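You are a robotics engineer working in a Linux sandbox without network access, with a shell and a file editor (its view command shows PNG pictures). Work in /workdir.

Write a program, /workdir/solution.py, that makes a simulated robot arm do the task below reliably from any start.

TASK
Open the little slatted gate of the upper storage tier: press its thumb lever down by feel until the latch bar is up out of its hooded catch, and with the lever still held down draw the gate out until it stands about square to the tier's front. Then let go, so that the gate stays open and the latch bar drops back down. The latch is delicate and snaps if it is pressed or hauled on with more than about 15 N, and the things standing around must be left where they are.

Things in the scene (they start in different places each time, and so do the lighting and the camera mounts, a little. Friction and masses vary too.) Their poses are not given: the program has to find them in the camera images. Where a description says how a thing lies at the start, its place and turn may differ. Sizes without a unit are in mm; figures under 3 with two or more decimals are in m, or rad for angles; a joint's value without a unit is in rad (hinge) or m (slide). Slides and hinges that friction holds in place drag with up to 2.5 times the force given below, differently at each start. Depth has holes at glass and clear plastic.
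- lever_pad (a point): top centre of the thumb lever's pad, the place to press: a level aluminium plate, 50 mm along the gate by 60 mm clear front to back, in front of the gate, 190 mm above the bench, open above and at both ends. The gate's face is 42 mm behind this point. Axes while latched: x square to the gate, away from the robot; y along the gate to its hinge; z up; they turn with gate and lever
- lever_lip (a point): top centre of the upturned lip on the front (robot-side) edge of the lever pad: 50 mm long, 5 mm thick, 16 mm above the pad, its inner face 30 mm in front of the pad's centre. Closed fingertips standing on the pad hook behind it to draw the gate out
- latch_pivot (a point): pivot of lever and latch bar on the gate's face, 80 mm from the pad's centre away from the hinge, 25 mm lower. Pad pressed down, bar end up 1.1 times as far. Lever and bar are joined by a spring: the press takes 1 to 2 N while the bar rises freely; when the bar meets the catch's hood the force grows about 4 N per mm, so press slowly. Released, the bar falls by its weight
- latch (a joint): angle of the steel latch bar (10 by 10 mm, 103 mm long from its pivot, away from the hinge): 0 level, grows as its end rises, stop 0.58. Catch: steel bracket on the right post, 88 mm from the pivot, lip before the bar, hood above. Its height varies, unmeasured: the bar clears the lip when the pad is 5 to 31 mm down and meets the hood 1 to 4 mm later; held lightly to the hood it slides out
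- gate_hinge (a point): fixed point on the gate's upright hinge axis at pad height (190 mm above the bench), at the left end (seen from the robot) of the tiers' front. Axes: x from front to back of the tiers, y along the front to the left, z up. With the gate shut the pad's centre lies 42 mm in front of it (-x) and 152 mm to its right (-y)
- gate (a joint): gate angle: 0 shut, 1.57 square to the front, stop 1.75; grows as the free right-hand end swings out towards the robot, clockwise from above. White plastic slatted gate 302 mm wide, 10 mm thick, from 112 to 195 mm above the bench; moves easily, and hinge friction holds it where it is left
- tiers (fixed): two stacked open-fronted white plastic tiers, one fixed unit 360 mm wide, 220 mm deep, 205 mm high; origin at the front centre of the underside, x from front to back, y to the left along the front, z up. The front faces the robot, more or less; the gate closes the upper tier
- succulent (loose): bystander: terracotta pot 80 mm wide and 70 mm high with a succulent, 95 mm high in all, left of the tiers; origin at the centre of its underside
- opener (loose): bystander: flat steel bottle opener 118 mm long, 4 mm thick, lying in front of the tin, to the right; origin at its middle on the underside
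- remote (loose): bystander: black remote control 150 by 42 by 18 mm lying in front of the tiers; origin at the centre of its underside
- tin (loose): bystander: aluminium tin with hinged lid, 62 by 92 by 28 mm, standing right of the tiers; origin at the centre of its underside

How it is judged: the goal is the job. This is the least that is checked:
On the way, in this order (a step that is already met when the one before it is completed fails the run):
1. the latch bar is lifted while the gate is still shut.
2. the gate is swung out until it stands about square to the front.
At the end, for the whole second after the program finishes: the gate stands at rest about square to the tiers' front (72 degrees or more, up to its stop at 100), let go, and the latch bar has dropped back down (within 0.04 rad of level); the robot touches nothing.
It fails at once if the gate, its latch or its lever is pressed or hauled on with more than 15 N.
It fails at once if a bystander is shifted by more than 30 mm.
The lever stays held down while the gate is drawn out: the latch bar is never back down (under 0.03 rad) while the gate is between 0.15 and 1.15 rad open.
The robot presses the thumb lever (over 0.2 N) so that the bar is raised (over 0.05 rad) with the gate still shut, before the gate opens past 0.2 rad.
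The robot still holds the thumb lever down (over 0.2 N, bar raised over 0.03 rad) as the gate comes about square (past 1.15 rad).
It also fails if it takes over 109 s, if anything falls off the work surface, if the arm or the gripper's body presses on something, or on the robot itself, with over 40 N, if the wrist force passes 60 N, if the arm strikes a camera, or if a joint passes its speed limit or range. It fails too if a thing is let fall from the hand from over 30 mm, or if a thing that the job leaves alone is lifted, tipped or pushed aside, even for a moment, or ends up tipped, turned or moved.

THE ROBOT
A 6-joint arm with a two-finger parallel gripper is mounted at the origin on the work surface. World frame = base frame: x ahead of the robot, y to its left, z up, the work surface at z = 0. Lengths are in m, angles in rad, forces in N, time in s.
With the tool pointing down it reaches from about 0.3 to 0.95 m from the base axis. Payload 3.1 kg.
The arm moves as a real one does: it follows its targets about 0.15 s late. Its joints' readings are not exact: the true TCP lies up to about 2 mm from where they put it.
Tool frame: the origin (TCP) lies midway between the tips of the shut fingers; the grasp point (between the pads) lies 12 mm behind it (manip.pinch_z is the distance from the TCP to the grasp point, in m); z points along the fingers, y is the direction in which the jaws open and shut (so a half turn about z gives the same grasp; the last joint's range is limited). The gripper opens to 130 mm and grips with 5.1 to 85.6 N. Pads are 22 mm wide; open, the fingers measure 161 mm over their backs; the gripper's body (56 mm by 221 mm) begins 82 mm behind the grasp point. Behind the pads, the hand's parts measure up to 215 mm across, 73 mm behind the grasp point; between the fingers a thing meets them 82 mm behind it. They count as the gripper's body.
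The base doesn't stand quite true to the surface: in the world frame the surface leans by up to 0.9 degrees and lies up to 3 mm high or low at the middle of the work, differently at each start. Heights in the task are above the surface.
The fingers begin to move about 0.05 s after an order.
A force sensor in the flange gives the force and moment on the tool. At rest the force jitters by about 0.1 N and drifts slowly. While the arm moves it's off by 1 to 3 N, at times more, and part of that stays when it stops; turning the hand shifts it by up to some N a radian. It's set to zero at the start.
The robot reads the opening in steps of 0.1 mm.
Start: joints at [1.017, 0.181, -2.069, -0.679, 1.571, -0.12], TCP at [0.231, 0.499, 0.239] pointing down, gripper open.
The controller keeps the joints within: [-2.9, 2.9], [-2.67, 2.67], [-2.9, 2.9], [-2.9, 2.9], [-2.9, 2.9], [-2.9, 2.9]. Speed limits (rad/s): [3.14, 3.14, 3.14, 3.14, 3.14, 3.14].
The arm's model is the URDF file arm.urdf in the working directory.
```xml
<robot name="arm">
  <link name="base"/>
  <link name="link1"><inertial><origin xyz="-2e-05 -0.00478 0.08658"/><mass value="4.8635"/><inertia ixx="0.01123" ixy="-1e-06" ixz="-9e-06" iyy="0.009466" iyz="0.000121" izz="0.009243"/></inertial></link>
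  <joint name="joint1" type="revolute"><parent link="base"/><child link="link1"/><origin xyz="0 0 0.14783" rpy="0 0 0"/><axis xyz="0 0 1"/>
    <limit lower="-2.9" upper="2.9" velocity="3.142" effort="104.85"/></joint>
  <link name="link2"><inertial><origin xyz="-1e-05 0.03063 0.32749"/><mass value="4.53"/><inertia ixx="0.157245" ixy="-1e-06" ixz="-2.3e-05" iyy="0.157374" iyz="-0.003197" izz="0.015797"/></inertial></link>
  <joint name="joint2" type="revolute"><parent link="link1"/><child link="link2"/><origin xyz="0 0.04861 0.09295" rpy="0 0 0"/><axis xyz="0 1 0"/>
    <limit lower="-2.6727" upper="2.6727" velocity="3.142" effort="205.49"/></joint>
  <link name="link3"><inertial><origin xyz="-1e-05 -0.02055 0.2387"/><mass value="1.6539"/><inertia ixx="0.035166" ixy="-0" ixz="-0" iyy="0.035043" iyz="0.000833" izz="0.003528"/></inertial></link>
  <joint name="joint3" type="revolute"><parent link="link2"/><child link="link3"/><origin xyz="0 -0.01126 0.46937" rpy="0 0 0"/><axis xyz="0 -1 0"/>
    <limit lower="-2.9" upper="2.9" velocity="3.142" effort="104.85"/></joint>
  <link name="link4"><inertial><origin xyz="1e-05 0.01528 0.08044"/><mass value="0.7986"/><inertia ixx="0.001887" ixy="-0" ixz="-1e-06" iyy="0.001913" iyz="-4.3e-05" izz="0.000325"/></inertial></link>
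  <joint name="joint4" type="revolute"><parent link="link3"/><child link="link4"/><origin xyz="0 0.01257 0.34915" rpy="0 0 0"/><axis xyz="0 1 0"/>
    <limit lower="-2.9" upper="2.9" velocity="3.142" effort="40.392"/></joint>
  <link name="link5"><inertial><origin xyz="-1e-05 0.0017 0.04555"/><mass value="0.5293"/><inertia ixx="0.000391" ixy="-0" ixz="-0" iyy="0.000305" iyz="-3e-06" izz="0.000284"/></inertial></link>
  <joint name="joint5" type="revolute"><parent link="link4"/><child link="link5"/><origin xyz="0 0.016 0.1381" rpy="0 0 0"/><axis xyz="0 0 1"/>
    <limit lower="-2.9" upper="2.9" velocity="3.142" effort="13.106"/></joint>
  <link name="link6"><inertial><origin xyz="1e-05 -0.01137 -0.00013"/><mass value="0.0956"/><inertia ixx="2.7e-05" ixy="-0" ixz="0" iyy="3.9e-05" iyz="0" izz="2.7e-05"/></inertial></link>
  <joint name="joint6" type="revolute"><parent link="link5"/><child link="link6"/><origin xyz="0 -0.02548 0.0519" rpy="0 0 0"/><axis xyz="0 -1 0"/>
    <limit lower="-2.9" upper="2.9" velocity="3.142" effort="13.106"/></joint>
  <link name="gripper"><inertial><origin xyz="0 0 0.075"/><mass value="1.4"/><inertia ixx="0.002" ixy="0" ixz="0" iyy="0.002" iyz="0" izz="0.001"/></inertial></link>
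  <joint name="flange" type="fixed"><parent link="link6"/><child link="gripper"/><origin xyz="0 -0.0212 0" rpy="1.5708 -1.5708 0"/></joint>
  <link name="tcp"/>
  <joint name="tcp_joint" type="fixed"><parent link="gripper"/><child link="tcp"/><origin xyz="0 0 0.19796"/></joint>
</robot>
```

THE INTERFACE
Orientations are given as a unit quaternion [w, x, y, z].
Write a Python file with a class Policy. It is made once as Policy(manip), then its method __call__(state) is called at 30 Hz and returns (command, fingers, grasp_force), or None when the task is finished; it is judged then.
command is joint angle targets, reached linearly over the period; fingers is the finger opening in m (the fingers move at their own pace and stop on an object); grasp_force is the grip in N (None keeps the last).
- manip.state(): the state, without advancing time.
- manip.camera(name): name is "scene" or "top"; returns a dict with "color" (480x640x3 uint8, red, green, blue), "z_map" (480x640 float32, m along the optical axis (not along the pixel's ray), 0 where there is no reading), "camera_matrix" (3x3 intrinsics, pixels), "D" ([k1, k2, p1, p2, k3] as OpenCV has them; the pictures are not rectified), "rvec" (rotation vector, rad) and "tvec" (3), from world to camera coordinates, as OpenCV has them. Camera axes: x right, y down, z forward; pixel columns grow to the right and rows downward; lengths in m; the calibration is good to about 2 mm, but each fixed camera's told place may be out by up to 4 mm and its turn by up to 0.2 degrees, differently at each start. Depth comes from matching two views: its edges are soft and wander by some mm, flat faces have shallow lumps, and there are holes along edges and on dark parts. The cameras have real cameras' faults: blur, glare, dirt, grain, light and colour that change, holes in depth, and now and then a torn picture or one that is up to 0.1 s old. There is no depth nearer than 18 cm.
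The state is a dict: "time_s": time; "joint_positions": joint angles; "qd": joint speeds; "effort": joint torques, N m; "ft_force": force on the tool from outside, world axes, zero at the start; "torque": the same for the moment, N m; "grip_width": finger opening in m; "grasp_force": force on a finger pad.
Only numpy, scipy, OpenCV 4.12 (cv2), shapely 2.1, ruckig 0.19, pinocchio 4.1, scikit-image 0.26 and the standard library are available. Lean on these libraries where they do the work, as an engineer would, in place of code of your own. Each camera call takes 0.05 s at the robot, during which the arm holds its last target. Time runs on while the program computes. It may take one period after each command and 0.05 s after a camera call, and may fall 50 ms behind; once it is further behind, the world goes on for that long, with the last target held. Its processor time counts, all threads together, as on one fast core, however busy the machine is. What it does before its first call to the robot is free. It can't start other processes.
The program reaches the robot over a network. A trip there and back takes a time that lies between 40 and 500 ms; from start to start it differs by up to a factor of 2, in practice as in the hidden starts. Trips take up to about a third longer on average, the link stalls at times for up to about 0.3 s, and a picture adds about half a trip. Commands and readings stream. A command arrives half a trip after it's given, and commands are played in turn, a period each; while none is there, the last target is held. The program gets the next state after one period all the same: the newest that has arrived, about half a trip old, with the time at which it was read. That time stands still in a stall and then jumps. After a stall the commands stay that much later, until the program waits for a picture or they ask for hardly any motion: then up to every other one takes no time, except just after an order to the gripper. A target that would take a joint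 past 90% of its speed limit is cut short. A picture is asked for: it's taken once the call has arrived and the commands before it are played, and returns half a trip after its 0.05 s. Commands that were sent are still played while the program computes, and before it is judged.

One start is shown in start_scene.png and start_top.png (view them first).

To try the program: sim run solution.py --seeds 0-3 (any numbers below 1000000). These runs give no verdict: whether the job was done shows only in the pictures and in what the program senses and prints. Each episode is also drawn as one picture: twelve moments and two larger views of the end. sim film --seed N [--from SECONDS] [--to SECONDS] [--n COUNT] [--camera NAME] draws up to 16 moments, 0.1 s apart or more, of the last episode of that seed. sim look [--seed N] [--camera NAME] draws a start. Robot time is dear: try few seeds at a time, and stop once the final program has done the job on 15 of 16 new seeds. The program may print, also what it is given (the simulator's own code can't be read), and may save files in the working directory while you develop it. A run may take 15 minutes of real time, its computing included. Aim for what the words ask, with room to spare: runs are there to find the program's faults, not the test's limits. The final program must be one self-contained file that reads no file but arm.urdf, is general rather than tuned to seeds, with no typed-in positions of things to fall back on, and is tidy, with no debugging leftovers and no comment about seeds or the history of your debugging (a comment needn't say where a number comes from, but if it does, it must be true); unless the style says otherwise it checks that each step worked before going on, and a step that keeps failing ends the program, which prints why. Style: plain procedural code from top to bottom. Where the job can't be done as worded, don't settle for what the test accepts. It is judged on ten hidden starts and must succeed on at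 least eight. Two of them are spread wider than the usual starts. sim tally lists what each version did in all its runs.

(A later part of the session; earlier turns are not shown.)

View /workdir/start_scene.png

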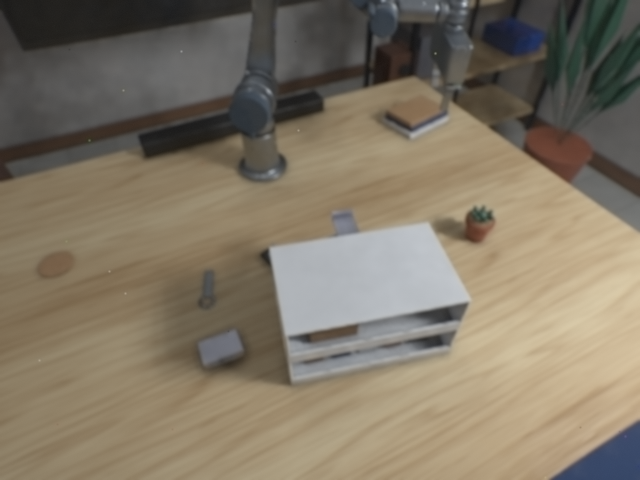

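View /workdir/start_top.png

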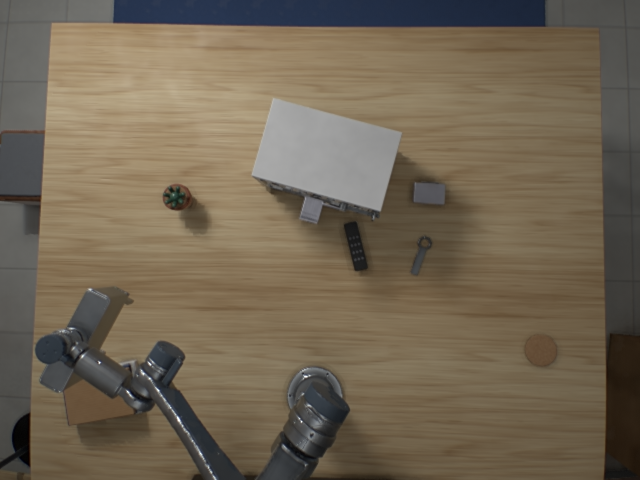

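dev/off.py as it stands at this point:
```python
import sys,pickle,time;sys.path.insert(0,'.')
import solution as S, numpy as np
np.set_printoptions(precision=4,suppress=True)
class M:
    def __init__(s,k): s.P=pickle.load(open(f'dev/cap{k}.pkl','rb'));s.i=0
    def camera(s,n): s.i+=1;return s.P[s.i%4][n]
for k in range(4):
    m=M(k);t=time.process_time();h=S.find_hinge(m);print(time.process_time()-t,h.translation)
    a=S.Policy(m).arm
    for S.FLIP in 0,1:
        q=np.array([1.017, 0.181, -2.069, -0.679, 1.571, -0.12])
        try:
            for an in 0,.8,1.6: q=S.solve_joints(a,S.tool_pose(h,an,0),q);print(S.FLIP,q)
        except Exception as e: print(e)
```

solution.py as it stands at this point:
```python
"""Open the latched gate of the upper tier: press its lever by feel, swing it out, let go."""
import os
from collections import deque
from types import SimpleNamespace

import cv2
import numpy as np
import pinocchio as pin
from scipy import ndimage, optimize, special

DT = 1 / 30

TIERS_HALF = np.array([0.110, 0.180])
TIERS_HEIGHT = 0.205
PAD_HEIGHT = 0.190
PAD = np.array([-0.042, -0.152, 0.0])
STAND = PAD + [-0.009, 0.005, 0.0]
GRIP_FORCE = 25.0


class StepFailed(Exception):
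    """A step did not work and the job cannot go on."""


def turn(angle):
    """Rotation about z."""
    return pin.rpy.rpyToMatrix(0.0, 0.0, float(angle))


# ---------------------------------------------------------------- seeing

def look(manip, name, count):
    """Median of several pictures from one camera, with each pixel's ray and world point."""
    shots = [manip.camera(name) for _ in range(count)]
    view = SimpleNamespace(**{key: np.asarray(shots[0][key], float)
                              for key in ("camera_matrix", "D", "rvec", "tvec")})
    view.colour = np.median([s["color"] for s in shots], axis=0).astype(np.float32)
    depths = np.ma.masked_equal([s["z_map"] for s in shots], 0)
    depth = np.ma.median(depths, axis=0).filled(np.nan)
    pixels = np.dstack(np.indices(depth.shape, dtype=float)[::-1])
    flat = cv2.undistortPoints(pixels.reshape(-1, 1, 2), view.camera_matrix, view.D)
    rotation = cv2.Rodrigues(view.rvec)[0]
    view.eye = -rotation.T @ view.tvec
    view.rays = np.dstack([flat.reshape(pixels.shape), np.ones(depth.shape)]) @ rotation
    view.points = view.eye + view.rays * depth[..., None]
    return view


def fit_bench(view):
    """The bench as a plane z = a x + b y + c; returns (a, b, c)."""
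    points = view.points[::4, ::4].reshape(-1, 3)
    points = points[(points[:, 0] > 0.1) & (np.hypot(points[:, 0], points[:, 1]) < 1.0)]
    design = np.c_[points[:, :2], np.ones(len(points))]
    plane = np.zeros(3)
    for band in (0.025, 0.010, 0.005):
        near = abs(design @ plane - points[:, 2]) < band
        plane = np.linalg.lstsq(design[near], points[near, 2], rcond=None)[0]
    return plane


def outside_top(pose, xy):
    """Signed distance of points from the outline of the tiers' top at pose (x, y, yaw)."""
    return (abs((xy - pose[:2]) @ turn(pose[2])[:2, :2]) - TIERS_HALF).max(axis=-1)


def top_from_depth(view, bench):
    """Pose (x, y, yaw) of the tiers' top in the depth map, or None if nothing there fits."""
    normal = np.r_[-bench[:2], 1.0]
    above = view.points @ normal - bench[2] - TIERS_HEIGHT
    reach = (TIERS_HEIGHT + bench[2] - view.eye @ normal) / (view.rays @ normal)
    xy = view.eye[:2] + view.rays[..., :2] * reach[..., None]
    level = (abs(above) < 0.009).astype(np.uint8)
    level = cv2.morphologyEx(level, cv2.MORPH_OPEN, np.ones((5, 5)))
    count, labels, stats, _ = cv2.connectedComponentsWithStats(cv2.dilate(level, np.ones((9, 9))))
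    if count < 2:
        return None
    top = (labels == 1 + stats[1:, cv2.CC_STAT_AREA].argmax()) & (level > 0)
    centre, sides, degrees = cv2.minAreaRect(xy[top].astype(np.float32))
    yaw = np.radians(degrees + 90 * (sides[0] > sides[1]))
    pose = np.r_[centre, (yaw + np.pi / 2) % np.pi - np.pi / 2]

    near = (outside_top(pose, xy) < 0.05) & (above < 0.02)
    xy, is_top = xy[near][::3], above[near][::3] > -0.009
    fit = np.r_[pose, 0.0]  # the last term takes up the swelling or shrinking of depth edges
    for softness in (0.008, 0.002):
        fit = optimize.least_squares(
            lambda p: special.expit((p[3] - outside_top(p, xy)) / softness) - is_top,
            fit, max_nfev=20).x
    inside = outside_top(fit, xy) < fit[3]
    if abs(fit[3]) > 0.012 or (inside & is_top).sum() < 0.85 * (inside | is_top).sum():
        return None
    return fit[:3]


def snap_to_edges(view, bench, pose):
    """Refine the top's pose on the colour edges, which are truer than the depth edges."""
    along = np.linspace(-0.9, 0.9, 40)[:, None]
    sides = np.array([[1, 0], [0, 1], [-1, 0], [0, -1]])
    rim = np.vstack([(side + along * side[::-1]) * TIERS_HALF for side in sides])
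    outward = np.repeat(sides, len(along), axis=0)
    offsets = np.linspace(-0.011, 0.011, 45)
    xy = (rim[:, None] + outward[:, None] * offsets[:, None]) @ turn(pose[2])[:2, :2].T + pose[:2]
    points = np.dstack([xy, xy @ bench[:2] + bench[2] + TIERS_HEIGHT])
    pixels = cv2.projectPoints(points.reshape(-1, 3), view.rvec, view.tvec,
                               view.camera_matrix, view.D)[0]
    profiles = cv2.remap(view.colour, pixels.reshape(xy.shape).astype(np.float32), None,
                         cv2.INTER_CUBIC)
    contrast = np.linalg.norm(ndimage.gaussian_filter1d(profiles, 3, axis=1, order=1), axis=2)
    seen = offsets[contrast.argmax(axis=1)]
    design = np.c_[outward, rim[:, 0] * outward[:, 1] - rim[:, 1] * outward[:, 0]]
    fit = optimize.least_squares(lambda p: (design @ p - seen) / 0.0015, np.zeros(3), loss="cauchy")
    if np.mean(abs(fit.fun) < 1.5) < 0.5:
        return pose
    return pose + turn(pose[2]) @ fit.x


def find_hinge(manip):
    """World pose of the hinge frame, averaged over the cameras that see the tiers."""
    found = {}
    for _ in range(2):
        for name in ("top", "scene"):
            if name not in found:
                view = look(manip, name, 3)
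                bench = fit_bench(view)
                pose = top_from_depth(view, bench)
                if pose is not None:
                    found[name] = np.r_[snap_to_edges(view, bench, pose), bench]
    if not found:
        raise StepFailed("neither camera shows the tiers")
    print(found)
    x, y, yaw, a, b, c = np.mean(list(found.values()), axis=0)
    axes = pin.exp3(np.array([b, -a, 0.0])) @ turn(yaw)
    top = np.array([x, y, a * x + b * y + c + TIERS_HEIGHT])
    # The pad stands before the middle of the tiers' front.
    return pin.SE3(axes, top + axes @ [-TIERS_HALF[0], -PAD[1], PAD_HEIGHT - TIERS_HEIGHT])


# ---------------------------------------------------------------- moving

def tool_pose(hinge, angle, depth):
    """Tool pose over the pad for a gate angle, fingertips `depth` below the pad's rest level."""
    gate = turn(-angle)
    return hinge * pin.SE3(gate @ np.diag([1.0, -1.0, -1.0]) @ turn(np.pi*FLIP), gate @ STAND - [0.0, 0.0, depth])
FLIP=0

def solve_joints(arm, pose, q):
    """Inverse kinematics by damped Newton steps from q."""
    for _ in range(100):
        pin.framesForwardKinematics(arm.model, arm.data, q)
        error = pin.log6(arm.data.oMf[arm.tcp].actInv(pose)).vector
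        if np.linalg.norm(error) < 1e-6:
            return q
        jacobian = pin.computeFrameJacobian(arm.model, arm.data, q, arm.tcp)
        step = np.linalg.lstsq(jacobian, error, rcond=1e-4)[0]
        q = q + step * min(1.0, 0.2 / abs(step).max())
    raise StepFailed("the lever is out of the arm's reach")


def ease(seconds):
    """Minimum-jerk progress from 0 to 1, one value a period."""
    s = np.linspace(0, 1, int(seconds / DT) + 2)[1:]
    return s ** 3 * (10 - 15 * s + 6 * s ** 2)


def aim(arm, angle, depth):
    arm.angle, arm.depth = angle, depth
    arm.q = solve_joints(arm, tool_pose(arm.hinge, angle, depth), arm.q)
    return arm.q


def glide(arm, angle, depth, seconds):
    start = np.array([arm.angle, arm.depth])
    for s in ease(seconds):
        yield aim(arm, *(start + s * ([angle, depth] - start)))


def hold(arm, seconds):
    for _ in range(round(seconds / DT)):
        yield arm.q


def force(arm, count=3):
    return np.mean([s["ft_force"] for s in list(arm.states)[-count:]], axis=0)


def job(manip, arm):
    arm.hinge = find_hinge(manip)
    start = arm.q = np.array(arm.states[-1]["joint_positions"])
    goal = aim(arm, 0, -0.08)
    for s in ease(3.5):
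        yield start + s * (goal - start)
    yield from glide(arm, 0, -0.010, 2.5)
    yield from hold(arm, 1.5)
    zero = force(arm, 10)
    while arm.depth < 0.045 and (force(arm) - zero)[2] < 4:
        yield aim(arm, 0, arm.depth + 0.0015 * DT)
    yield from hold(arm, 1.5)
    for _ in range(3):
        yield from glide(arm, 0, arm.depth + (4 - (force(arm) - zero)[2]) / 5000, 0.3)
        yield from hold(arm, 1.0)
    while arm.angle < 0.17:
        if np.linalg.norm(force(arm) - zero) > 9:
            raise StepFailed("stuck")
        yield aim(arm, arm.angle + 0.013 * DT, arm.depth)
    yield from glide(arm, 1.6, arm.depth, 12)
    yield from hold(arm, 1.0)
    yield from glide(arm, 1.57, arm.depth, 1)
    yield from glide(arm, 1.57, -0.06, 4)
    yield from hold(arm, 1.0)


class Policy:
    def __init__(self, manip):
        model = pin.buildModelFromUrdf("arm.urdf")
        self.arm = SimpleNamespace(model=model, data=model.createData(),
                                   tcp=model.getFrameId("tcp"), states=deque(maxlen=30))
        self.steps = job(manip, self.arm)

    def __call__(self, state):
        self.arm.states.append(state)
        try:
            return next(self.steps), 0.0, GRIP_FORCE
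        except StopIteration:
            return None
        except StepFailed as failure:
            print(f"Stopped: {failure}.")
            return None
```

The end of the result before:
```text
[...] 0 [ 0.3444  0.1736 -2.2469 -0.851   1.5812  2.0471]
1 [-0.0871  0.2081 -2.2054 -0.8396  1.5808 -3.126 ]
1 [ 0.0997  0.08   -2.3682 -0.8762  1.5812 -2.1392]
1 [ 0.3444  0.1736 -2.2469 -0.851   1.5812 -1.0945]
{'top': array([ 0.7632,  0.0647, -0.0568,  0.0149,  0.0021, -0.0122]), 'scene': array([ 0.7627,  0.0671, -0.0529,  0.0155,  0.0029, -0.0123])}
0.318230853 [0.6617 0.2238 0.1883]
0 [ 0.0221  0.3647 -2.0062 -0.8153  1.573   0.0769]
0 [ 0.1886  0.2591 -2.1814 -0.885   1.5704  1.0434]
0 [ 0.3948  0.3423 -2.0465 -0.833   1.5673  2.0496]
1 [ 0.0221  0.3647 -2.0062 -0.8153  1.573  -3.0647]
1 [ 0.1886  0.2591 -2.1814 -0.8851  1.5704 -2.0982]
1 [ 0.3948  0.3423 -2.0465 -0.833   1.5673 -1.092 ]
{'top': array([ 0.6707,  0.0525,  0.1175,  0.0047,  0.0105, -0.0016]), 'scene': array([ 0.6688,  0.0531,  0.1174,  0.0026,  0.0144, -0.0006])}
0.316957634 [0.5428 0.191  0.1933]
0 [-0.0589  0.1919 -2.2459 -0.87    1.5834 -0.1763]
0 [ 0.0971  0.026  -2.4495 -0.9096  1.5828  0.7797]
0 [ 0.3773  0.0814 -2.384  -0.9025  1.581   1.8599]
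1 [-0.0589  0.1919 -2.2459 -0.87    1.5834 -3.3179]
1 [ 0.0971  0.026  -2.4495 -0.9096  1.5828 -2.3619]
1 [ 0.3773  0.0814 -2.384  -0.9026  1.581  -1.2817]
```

```bash
cd /workdir; cat > dev/tail.py <<'E'

_P=Policy
class Policy(_P):
    def __init__(s,m):
        _P.__init__(s,m); s.log=[]; s.m=m
        k=0
        while True:
            try: s.f=open(f'/workdir/dev/log{k}.txt','x'); break
            except FileExistsError: k+=1
        print('log',k); s.k=k; s.d=s.arm.model.createData()
    def __call__(s,st):
        r=_P.__call__(s,st); a=s.arm
        if hasattr(a,'angle'):
            pin.framesForwardKinematics(a.model,s.d,np.array(st['joint_positions']))
            G=a.hinge.rotation@turn(-a.angle)
            p=G.T@(s.d.oMf[a.tcp].translation-a.hinge.translation)
            np.savetxt(s.f,np.r_[st['time_s'],a.angle,a.depth,p-STAND,G.T@st['ft_force'],G.T@st['torque'],st['joint_positions'],a.q,st['effort']][None],fmt='%.6f'); s.f.flush()
        if r is None:
            import pickle
            pickle.dump(([{c:s.m.camera(c) for c in('top','scene')} for _ in range(1)],a.hinge.homogeneous),open(f'/workdir/dev/end{s.k}.pkl','wb'))
        return r
E
cat > dev/plot.py <<'E'
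import sys,numpy as np,cv2
def panel(t,ys,name,W=1500,H=230,lim=None):
    im=np.full((H,W,3),255,'u1');lo,hi=lim or (np.min(ys),np.max(ys));hi+=1e-6
    X=lambda t_:(50+(t_-t[0])/(t[-1]-t[0])*(W-60));Y=lambda y:(H-15-(y-lo)/(hi-lo)*(H-25))
    st=min(s for s in(.01,.02,.05,.1,.2,.5,1,2,5,10,20,50,1e3) if (hi-lo)/s<11)
    for y in np.arange(np.ceil(lo/st)*st,hi,st):
        cv2.line(im,(50,int(Y(y))),(W,int(Y(y))),(220,)*3);cv2.putText(im,'%g'%round(y,3),(2,int(Y(y))+4),0,.4,0)
    for x in np.arange(np.ceil(t[0]/2)*2,t[-1],2):
        cv2.line(im,(int(X(x)),0),(int(X(x)),H),(220,)*3);cv2.putText(im,'%d'%x,(int(X(x)),H-2),0,.4,0)
    for y,c in zip(ys,[(0,0,220),(0,150,0),(220,0,0),(0,0,0)]):
        cv2.polylines(im,[np.c_[X(t),Y(np.clip(y,lo,hi))].astype('i4')],False,c)
    cv2.putText(im,name,(60,15),0,.5,0);return im
out=[]
for k in sys.argv[1:]:
    k,*r=k.split(':')
    L=np.loadtxt(f'dev/log{k}.txt')
    if r: L=L[(L[:,0]>float(r[0]))&(L[:,0]<float(r[1]))]
    t=L[:,0]
    out+=[panel(t,[L[:,2]*1e3,-L[:,5]*1e3,L[:,1]*20],k+' depth cmd, meas, angle*20',lim=None if r else (-15,42)),panel(t,[L[:,3]*1e3,L[:,4]*1e3,(L[:,5]+L[:,2])*1e3],'err xyz',lim=(-4,4),H=180),panel(t,L[:,6:9].T,'force xyz',H=260)]
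cv2.imwrite('dev/p.png',np.vstack(out))
E
cat > dev/go.sh <<'E'
cd /workdir; cat solution.py dev/tail.py > dev/logged.py; sim run dev/logged.py --seeds $1
E
sh dev/go.sh 0-1; python dev/plot.py 0 1
```

View /workdir/dev/p.png

```text
seed 0: ran (73.48 s, 0.29 s of it while the program computed)
  peaks (forces smoothed over 0.04 s; joint_speed as a share of its limit): {'wrist_N': 6.17, 'joint_speed': 0.19}
  printed:
    log 1
    {'top': array([ 6.84948650e-01,  2.16096717e-03, -1.03587214e-01, -1.30424933e-04,
            9.61856313e-03,  1.42136088e-03]), 'scene': array([ 6.79349428e-01,  5.06481382e-04, -1.01998769e-01, -4.31924733e-03,
            1.09426771e-02,  8.65722017e-03])}
seed 1: ran (74.78 s, 0.29 s of it while the program computed)
  peaks (forces smoothed over 0.04 s; joint_speed as a share of its limit): {'wrist_N': 7.58, 'joint_speed': 0.14}
  printed:
    log 0
    {'top': array([ 0.67676893,  0.20821091,  0.36993134, -0.01417387,  0.00276839,
            0.00369088]), 'scene': array([ 0.68100875,  0.19975384,  0.36920614, -0.01192333,  0.00146575,
            0.00385737])}
seed 0 drawn, picture: /workdir/pics/film_6_0.png
seed 1 drawn, picture: /workdir/pics/film_6_1.png
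2 run
```

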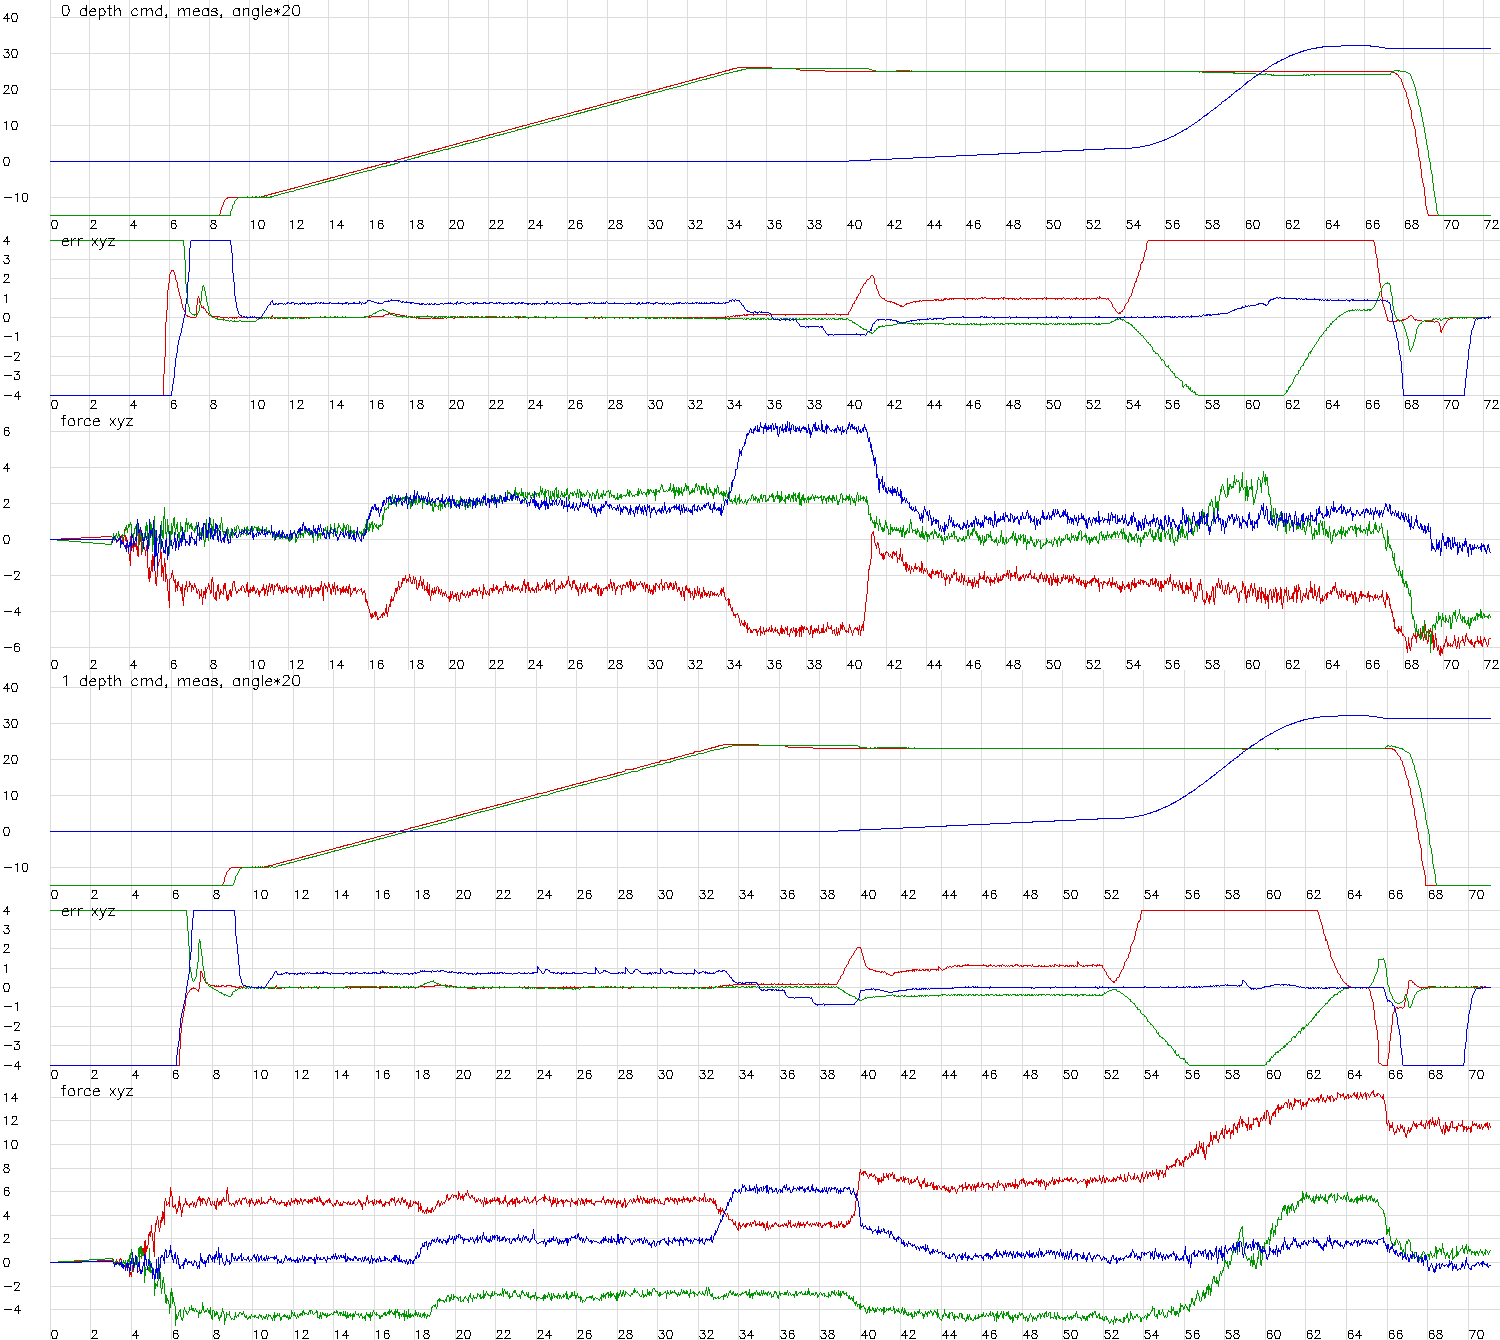

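View /workdir/pics/film_6_0.png

View /workdir/pics/film_6_1.png

```bash
cd /workdir; ls dev; sim tally
```

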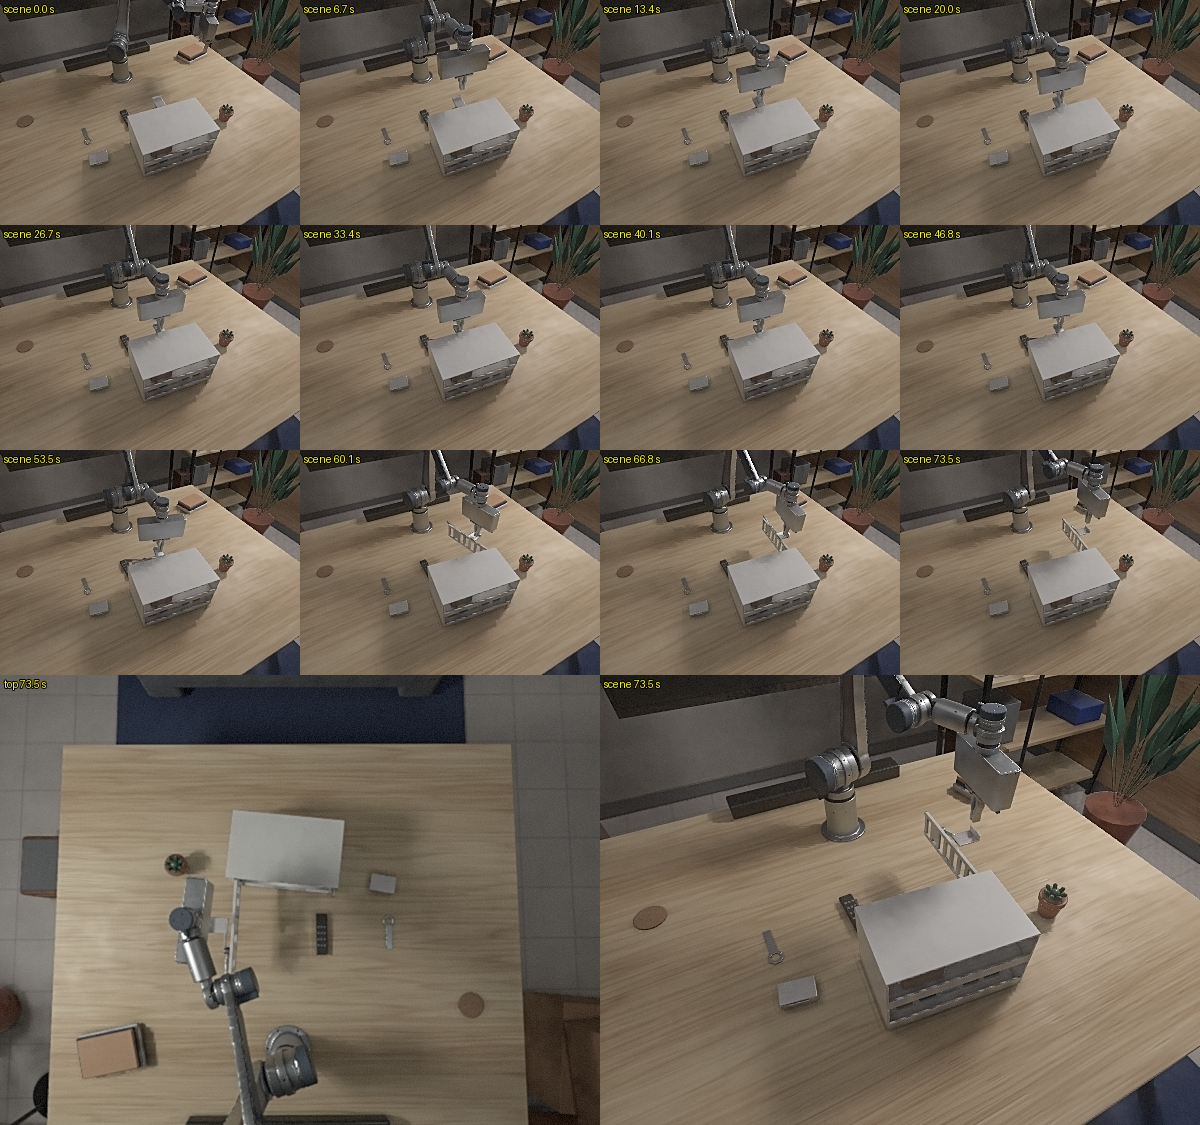

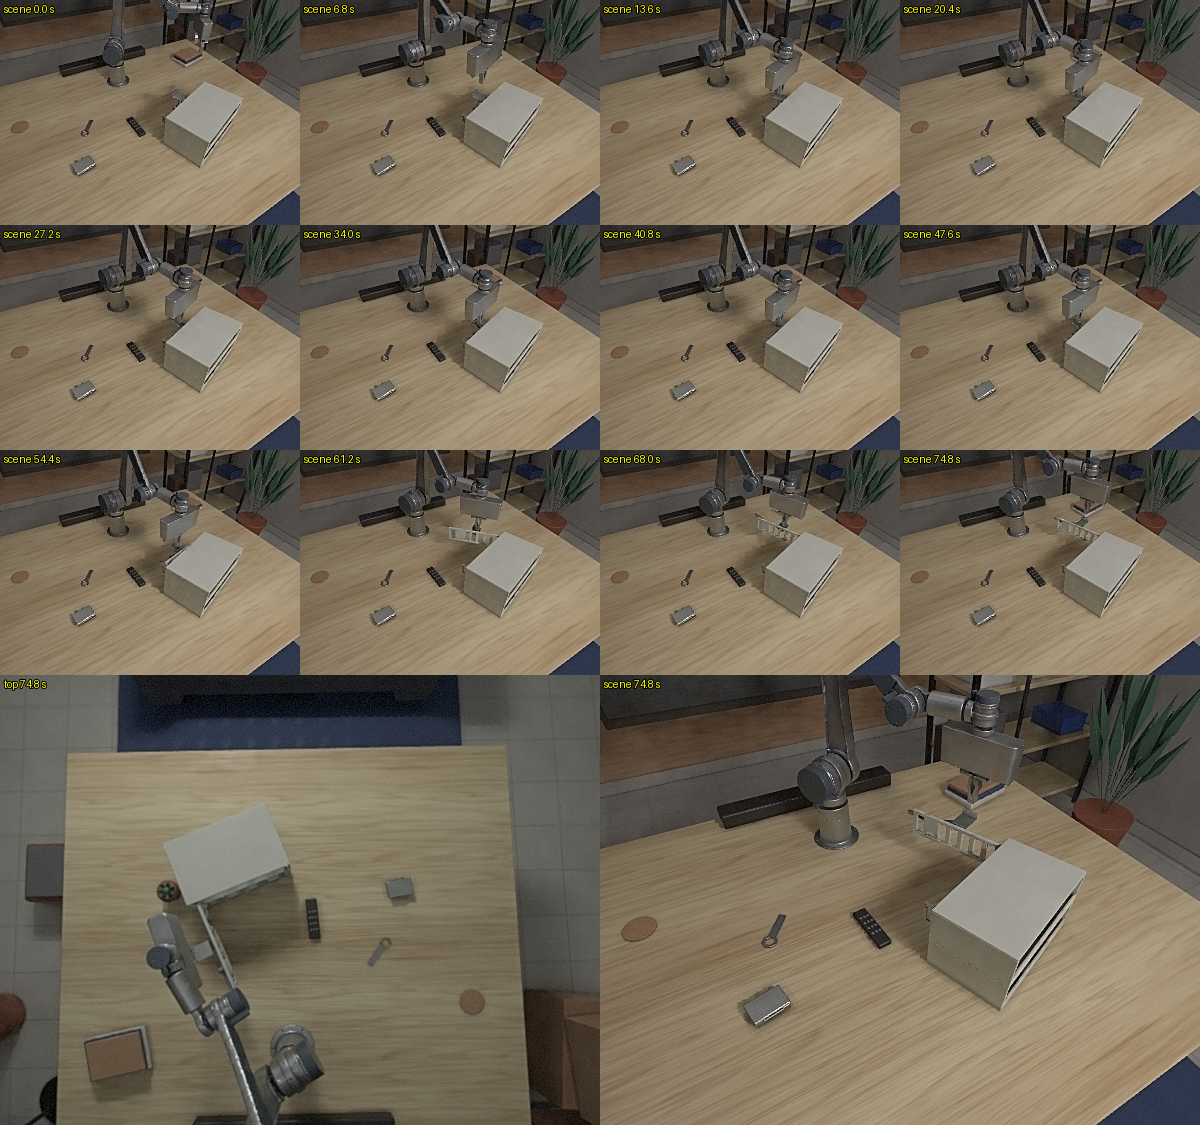

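```text
cap.py
cap0.pkl
cap1.pkl
cap2.pkl
cap3.pkl
end0.pkl
end1.pkl
go.sh
log0.txt
log1.txt
logged.py
off.py
p.png
per.py
plot.py
tail.py
v.png
v.py
version 1, dev/cap.py: 4 runs, on seeds 0-3; peak wrist force 0 N, highest fall 0 mm, largest shift of a thing to be left alone 0 mm
version 2, dev/logged.py: 2 runs, on seeds 0-1; peak wrist force 8 N, highest fall 0 mm, largest shift of a thing to be left alone 0 mm
The program as it stands hasn't run.
```

```bash
cd /workdir; cat > dev/edit.py <<'EOF'
s=open('solution.py').read()
see=s[s.index('class StepFailed'):s.index('def find_hinge')]
see=see.replace('''    level = (abs(above) < 0.009).astype(np.uint8)
''','''    on_bench = (xy[..., 0] > 0.2) & (np.linalg.norm(xy, axis=2) < 1.2)
    level = (on_bench & (abs(above) < 0.009)).astype(np.uint8)
''').replace('''    """Refine the top's pose on the colour edges, which are truer than the depth edges."""''','''    """The top's pose refined on its colour edges (truer than depth edges), or None."""''').replace('''< 0.5:
        return pose
''','''< 0.55:
        return None
''')
head='''"""Open the latched gate of the upper tier: press its lever by feel, swing it out, let go.

The hand's place is given in the gate's terms: `angle` about the hinge, `depth` below the
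pad's rest level and `inset` along the gate towards the hinge. Units are m, rad, N and s.
"""
from collections import deque
from types import SimpleNamespace

import cv2
import numpy as np
import pinocchio as pin
from scipy import ndimage, optimize, special

DT = 1 / 30
CAMERAS = ("top", "scene")
JOINT_LIMITS = np.array([2.9, 2.67, 2.9, 2.9, 2.9, 2.9])
GRIP_FORCE = 25.0

TIERS_HALF = np.array([0.110, 0.180])
TIERS_HEIGHT = 0.205
PAD_HEIGHT = 0.190
PAD_HALF = np.array([0.030, 0.025])
PAD = np.array([-0.042, -0.152, 0.0])  # the pad's centre, from the hinge
STAND = PAD + [-0.009, 0.003, 0.0]     # where the fingertips land, 10 mm clear of the lip
RADIUS = np.linalg.norm(STAND)
HOOD_STIFFNESS = 4000.0

HOVER_DEPTH = -0.100
TARE_DEPTH = -0.010
MAX_DEPTH = 0.045
CARRY_DEPTH = 0.020    # least depth for the swing, once the bar has left the hood
PRESS_SPEED = 0.0015
PULL_SPEED = 0.0020
HOOD_FORCE = 4.0       # a press above this means that the bar has met the hood
HOLD_FORCE = 3.5       # keeps the bar lightly against the hood
SNAG_FORCE = 6.0       # a pull above this means that the bar is still caught
WEDGE_FORCE = 2.5      # drag along the gate that the hand gives way to
MAX_FORCE = 10.0
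FREE_ANGLE = 0.14      # hand angle by which the bar has passed the catch's lip
OPEN_ANGLE = 1.61      # the gate trails the hand a little, by the gap to the pad's lip
SWING_INSET = 0.008
MAX_INSET = 0.016


'''
rest='''def find_hinge(manip):
    """World pose of the hinge frame, averaged over the cameras that see the tiers."""
    for _ in range(3):
        views = [look(manip, name, 3) for name in CAMERAS]
        benches = [fit_bench(view) for view in views]
        guesses = [top_from_depth(view, bench) for view, bench in zip(views, benches)]
        found = []
        for view, bench, own in zip(views, benches, guesses):
            for guess in [own] + guesses:
                pose = None if guess is None else snap_to_edges(view, bench, guess)
                if pose is not None:
                    found.append(np.r_[pose, bench])
                    break
        if found and np.all(np.ptp(found, axis=0)[:3] < [0.025, 0.025, 0.05]):
            break
    else:
        raise StepFailed("the cameras give no clear pose for the tiers")
    x, y, yaw, a, b, c = np.mean(found, axis=0)
    axes = pin.exp3(np.array([b, -a, 0.0])) @ turn(yaw)
    top = np.array([x, y, a * x + b * y + c + TIERS_HEIGHT])
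    # The pad stands before the middle of the tiers' front.
    return pin.SE3(axes, top + axes @ [-TIERS_HALF[0], -PAD[1], PAD_HEIGHT - TIERS_HEIGHT])


def see_gate(manip, hinge):
    """The gate's angle, and how far the pad is below its rest level."""
    clouds = []
    for name in CAMERAS:
        view = look(manip, name, 1)
        bench = fit_bench(view)
        world = view.points[np.linalg.norm(view.points - hinge.translation, axis=2) < 0.31]
        local = (world - hinge.translation) @ hinge.rotation
        local[:, 2] = world[:, 2] - world[:, :2] @ bench[:2] - bench[2] - PAD_HEIGHT
        clouds.append(local[(local[:, 0] < -0.015) & (local[:, 2] > -0.07) & (local[:, 2] < 0.02)])
    points = np.vstack(clouds)

    def within(angle, centre, half):
        return np.all(abs(points[:, :2] @ turn(-angle)[:2, :2] - centre) < half, axis=1)

    angles = np.arange(0.0, 1.85, 0.01)
    hits = [np.sum(within(a, PAD[:2], PAD_HALF) | within(a, [0.005, -0.151], [0.007, 0.151]))
            for a in angles]
    angle = angles[ndimage.gaussian_filter1d(np.array(hits, float), 2).argmax()]
    on_pad = within(angle, PAD[:2], 0.7 * PAD_HALF)
    if on_pad.sum() < 20:
        raise StepFailed("the cameras do not show the lever, so the gate could not be checked")
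    return angle, -np.median(points[on_pad, 2])


# ---------------------------------------------------------------- moving and feeling

def tool_pose(arm, angle, depth, inset=0.0):
    """World pose of the tool, pointing down with its jaws along the gate."""
    gate = turn(-angle)
    return arm.hinge * pin.SE3(gate @ turn(arm.roll) @ np.diag([1.0, -1.0, -1.0]),
                               gate @ (STAND + [0.0, inset, -depth]))


def solve_joints(arm, pose, q):
    """Inverse kinematics by bounded Newton steps from q."""
    for _ in range(100):
        pin.framesForwardKinematics(arm.model, arm.data, q)
        error = pin.log6(arm.data.oMf[arm.tcp].actInv(pose)).vector
        if np.linalg.norm(error) < 1e-6:
            return (q + np.pi) % (2 * np.pi) - np.pi
        jacobian = pin.computeFrameJacobian(arm.model, arm.data, q, arm.tcp)
        step = np.linalg.lstsq(jacobian, error, rcond=1e-4)[0]
        q = q + step * min(1.0, 0.2 / abs(step).max())
    raise StepFailed("the lever is out of the arm's reach")


def ease(seconds):
    """Minimum-jerk progress from 0 to 1, one value a period."""
    s = np.linspace(0, 1, int(seconds / DT) + 2)[1:]
    return s ** 3 * (10 - 15 * s + 6 * s ** 2)


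def aim(arm, angle, depth):
    """Set the hand's target and return its joint angles."""
    arm.angle, arm.depth = angle, depth
    arm.q = solve_joints(arm, tool_pose(arm, angle, depth, arm.inset), arm.q)
    return arm.q


def glide(arm, angle, depth, seconds):
    """Move the target smoothly to an angle and a depth."""
    start = np.array([arm.angle, arm.depth])
    for s in ease(seconds):
        yield aim(arm, *(start + s * ([angle, depth] - start)))


def settle(arm):
    """Hold the target until the delayed readings show the arm at rest there."""
    for tick in range(round(4.0 / DT)):
        yield arm.q
        readings = np.array([state["joint_positions"] for state in arm.states])
        still = np.ptp(readings, axis=0).max() < 0.0005
        if tick * DT > 0.9 and still and abs(readings[-1] - arm.q).max() < 0.02:
            return
    raise StepFailed("the arm does not come to rest at its target")


def hand_place(arm):
    """The hand's angle and depth by the newest joint readings."""
    pin.framesForwardKinematics(arm.model, arm.data, np.asarray(arm.states[-1]["joint_positions"]))
    x, y, z = arm.hinge.actInv(arm.data.oMf[arm.tcp]).translation
    return np.angle(complex(*STAND[:2]) / complex(x, y)), -z


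def sensed(arm, count):
    """Mean of the newest force readings, in the hinge frame."""
    return np.mean([s["ft_force"] for s in list(arm.states)[-count:]], axis=0) @ arm.hinge.rotation


def contact(arm, count=3):
    """Force on the fingertips in the gate's axes: x resists the pull, z the press."""
    return turn(hand_place(arm)[0]) @ (sensed(arm, count) - arm.fixed_bias) - arm.turning_bias


# ---------------------------------------------------------------- the job

def move_over_swing(arm):
    """Pick the hand's half turn that leaves room for the swing, and hover over its end."""
    start = np.array(arm.states[-1]["joint_positions"])
    for roll in (0.0, np.pi):
        arm.roll = roll
        path = [start - [0, 0, 0, 0, 0, roll]]
        for angle in np.linspace(0.0, OPEN_ANGLE, 5):
            path.append(solve_joints(arm, tool_pose(arm, angle, HOVER_DEPTH), path[-1]))
        if np.all(np.abs(path[1:]) < JOINT_LIMITS - 0.1):
            break
    else:
        raise StepFailed("the swing does not fit the joints' ranges")
    arm.q = path[-1]
    goal = aim(arm, OPEN_ANGLE, HOVER_DEPTH)
    for s in ease(3.0):
        yield start + s * (goal - start)
    yield from settle(arm)


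def approach_pad(arm):
    """Run the swing backwards in the air and stop just over the pad.

    Part of the force sensor's offset turns with the hand; the readings at both ends
    of the swing tell that part from the fixed one.
    """
    when_open = sensed(arm, 10)
    yield from glide(arm, 0.0, HOVER_DEPTH / 2, 2.5)
    yield from glide(arm, 0.0, TARE_DEPTH, 1.5)
    yield from settle(arm)
    if arm.states[-1]["grip_width"] > 0.005:
        raise StepFailed("the fingers did not shut")
    when_shut = sensed(arm, 10)
    change = (turn(-OPEN_ANGLE) - np.eye(3))[:2, :2]
    arm.turning_bias = np.r_[np.linalg.solve(change, (when_open - when_shut)[:2]), 0.0]
    arm.fixed_bias = when_shut - arm.turning_bias


def press_to_hood(arm):
    """Press until the bar meets the hood, then ease off to a light hold."""
    while contact(arm, 8)[2] < HOOD_FORCE:
        while True:
            if arm.depth > MAX_DEPTH:
                raise StepFailed("no hood was felt within the lever's travel")
            # Crawl while the readings trail far behind, to bound the overshoot.
            lead = arm.depth - hand_place(arm)[1]
            yield aim(arm, arm.angle, arm.depth + PRESS_SPEED * DT * (0.3 if lead > 0.001 else 1))
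            if contact(arm)[2] > HOOD_FORCE:
                break
        yield from settle(arm)
    excess = contact(arm, 8)[2] - HOLD_FORCE
    yield from glide(arm, arm.angle, hand_place(arm)[1] - excess / HOOD_STIFFNESS, 0.3)


def draw_from_catch(arm):
    """Creep outwards until the bar has passed the catch's lip; False if it snags."""
    while arm.angle < FREE_ANGLE:
        force = contact(arm)
        if force[0] > SNAG_FORCE or np.linalg.norm(force) > MAX_FORCE:
            return False
        lead = (arm.angle - hand_place(arm)[0]) * RADIUS
        step = PULL_SPEED * DT * (0.3 if lead > 0.0015 else 1)
        yield aim(arm, arm.angle + step / RADIUS, arm.depth)
    return True


def unlatch(arm):
    """Lift the bar and draw it out of the catch; after a snag, unload it and press anew."""
    for _ in range(3):
        yield from press_to_hood(arm)
        if (yield from draw_from_catch(arm)):
            return
        print("The bar snagged in its catch; easing off.")
        slack = max(0.0, hand_place(arm)[0] - 0.003 / RADIUS)
        yield from glide(arm, slack, arm.depth, 0.2)
        yield from glide(arm, slack, arm.depth - 0.002, 0.5)
        yield from settle(arm)
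    raise StepFailed("the latch bar keeps snagging in its catch")


def swing_open(arm):
    """Carry the pressed lever round the hinge.

    Fingertips that slip away from the hinge wedge against the lip, so the path
    spirals a little towards it, and more so if they drag all the same.
    """
    start = arm.angle
    depths = [arm.depth, max(arm.depth, CARRY_DEPTH)]
    for s in ease(11.0):
        force = contact(arm, 5)
        if np.linalg.norm(force) > MAX_FORCE:
            raise StepFailed("the gate resists being swung out")
        angle = start + s * (OPEN_ANGLE - start)
        spiral = SWING_INSET * (angle - arm.angle) / (OPEN_ANGLE - start)
        give = PULL_SPEED * DT if force[1] > WEDGE_FORCE else 0.0
        arm.inset = min(arm.inset + spiral + give, MAX_INSET)
        yield aim(arm, angle, np.interp(angle, [0.25, 0.65], depths))
    yield from settle(arm)


def let_go(arm):
    """Unload the lip, let the lever rise gently under the fingertips, and lift clear."""
    angle = max(0.0, arm.angle - 0.015)
    yield from glide(arm, angle, arm.depth, 0.5)
    yield from glide(arm, angle, TARE_DEPTH, 2.5)
    yield from glide(arm, angle, 1.5 * HOVER_DEPTH, 2.0)
    yield from settle(arm)


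def open_gate(manip, arm):
    """The whole job, as one joint target a period."""
    arm.hinge = find_hinge(manip)
    yield from move_over_swing(arm)
    yield from approach_pad(arm)
    try:
        yield from unlatch(arm)
        yield from swing_open(arm)
    except StepFailed:
        yield from let_go(arm)
        raise
    yield from let_go(arm)
    angle, sag = see_gate(manip, arm.hinge)
    outcome = f"the gate stands at {np.degrees(angle):.0f} degrees, its pad {1000 * sag:.1f} mm down"
    if angle < np.radians(75) or sag > 0.004:
        raise StepFailed(outcome)
    print(f"Done: {outcome}.")


class Policy:
    def __init__(self, manip):
        model = pin.buildModelFromUrdf("arm.urdf")
        self.arm = SimpleNamespace(model=model, data=model.createData(), inset=0.0,
                                   tcp=model.getFrameId("tcp"), states=deque(maxlen=10))
        self.steps = open_gate(manip, self.arm)

    def __call__(self, state):
        states = self.arm.states
        if not states or state["time_s"] > states[-1]["time_s"]:
            states.append(state)
        try:
            return next(self.steps), 0.0, GRIP_FORCE
        except StopIteration:
            return None
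        except StepFailed as failure:
            print(f"Stopped: {failure}.")
            return None
'''
open('solution.py','w').write(head+see+rest)
EOF
python dev/edit.py
cat > dev/off.py <<'E'
import sys,pickle,time;sys.path.insert(0,'.')
import solution as S, numpy as np, pinocchio as pin
np.set_printoptions(precision=4,suppress=True)
class M:
    def __init__(s,P): s.P=P;s.i=0
    def camera(s,n): s.i+=1;return s.P[s.i%len(s.P)][n]
o=S.snap_to_edges
def sn(*a): r=o(*a);print('  ',r);return r
S.snap_to_edges=sn
for k in range(4): print(S.find_hinge(M(pickle.load(open(f'dev/cap{k}.pkl','rb')))).translation)
for k in range(2):
    P,h=pickle.load(open(f'dev/end{k}.pkl','rb'));t=time.process_time();print(S.see_gate(M(P),pin.SE3(h)),time.process_time()-t)
    L=np.loadtxt(f'dev/log{k}.txt');print(np.ptp(L[-10:,12:18],axis=0)*1e3,np.ptp(L[(L[:,0]>9.8)&(L[:,0]<10.2),12:18],axis=0)*1e3)
E
python dev/off.py
python - <<'E'
s=open('/workdir/dev/tail.py').read()
s=s.replace("G.T@st['ft_force']","(contact(a,1) if hasattr(a,'fixed_bias') else np.zeros(3))").replace("p-STAND","p-STAND-[0,a.inset,0]").replace("st['effort']]","st['effort'],a.inset]")
s=s[:s.index("        if r is None")]+"""        return r
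_sn=snap_to_edges
def snap_to_edges(*a):
    r=_sn(*a); print('snap',None if r is None else np.round(r,4)); return r
"""
open('/workdir/dev/tail.py','w').write(s)
E
```

```text
   [0.6768 0.2082 0.3699]
   [0.6809 0.1999 0.3688]
[0.5212 0.3061 0.1876]
   [ 0.6849  0.0022 -0.1037]
   [ 0.6795  0.0006 -0.1018]
[0.5883 0.164  0.1954]
   [ 0.7632  0.0647 -0.0568]
   [ 0.7627  0.0671 -0.0529]
[0.6617 0.2238 0.1883]
   [0.6707 0.0525 0.1175]
   [0.6688 0.0531 0.1174]
[0.5428 0.191  0.1933]
(np.float64(1.53), np.float64(0.0015224919238493728)) 0.10949666200000019
[0.043 0.097 0.086 0.059 0.091 0.049] [0.045 0.064 0.064 0.119 0.074 0.063]
(np.float64(1.52), np.float64(6.082529991097152e-06)) 0.10403697000000012
[0.047 0.055 0.087 0.062 0.103 0.061] [0.083 0.115 0.099 0.04  0.07  0.077]
```

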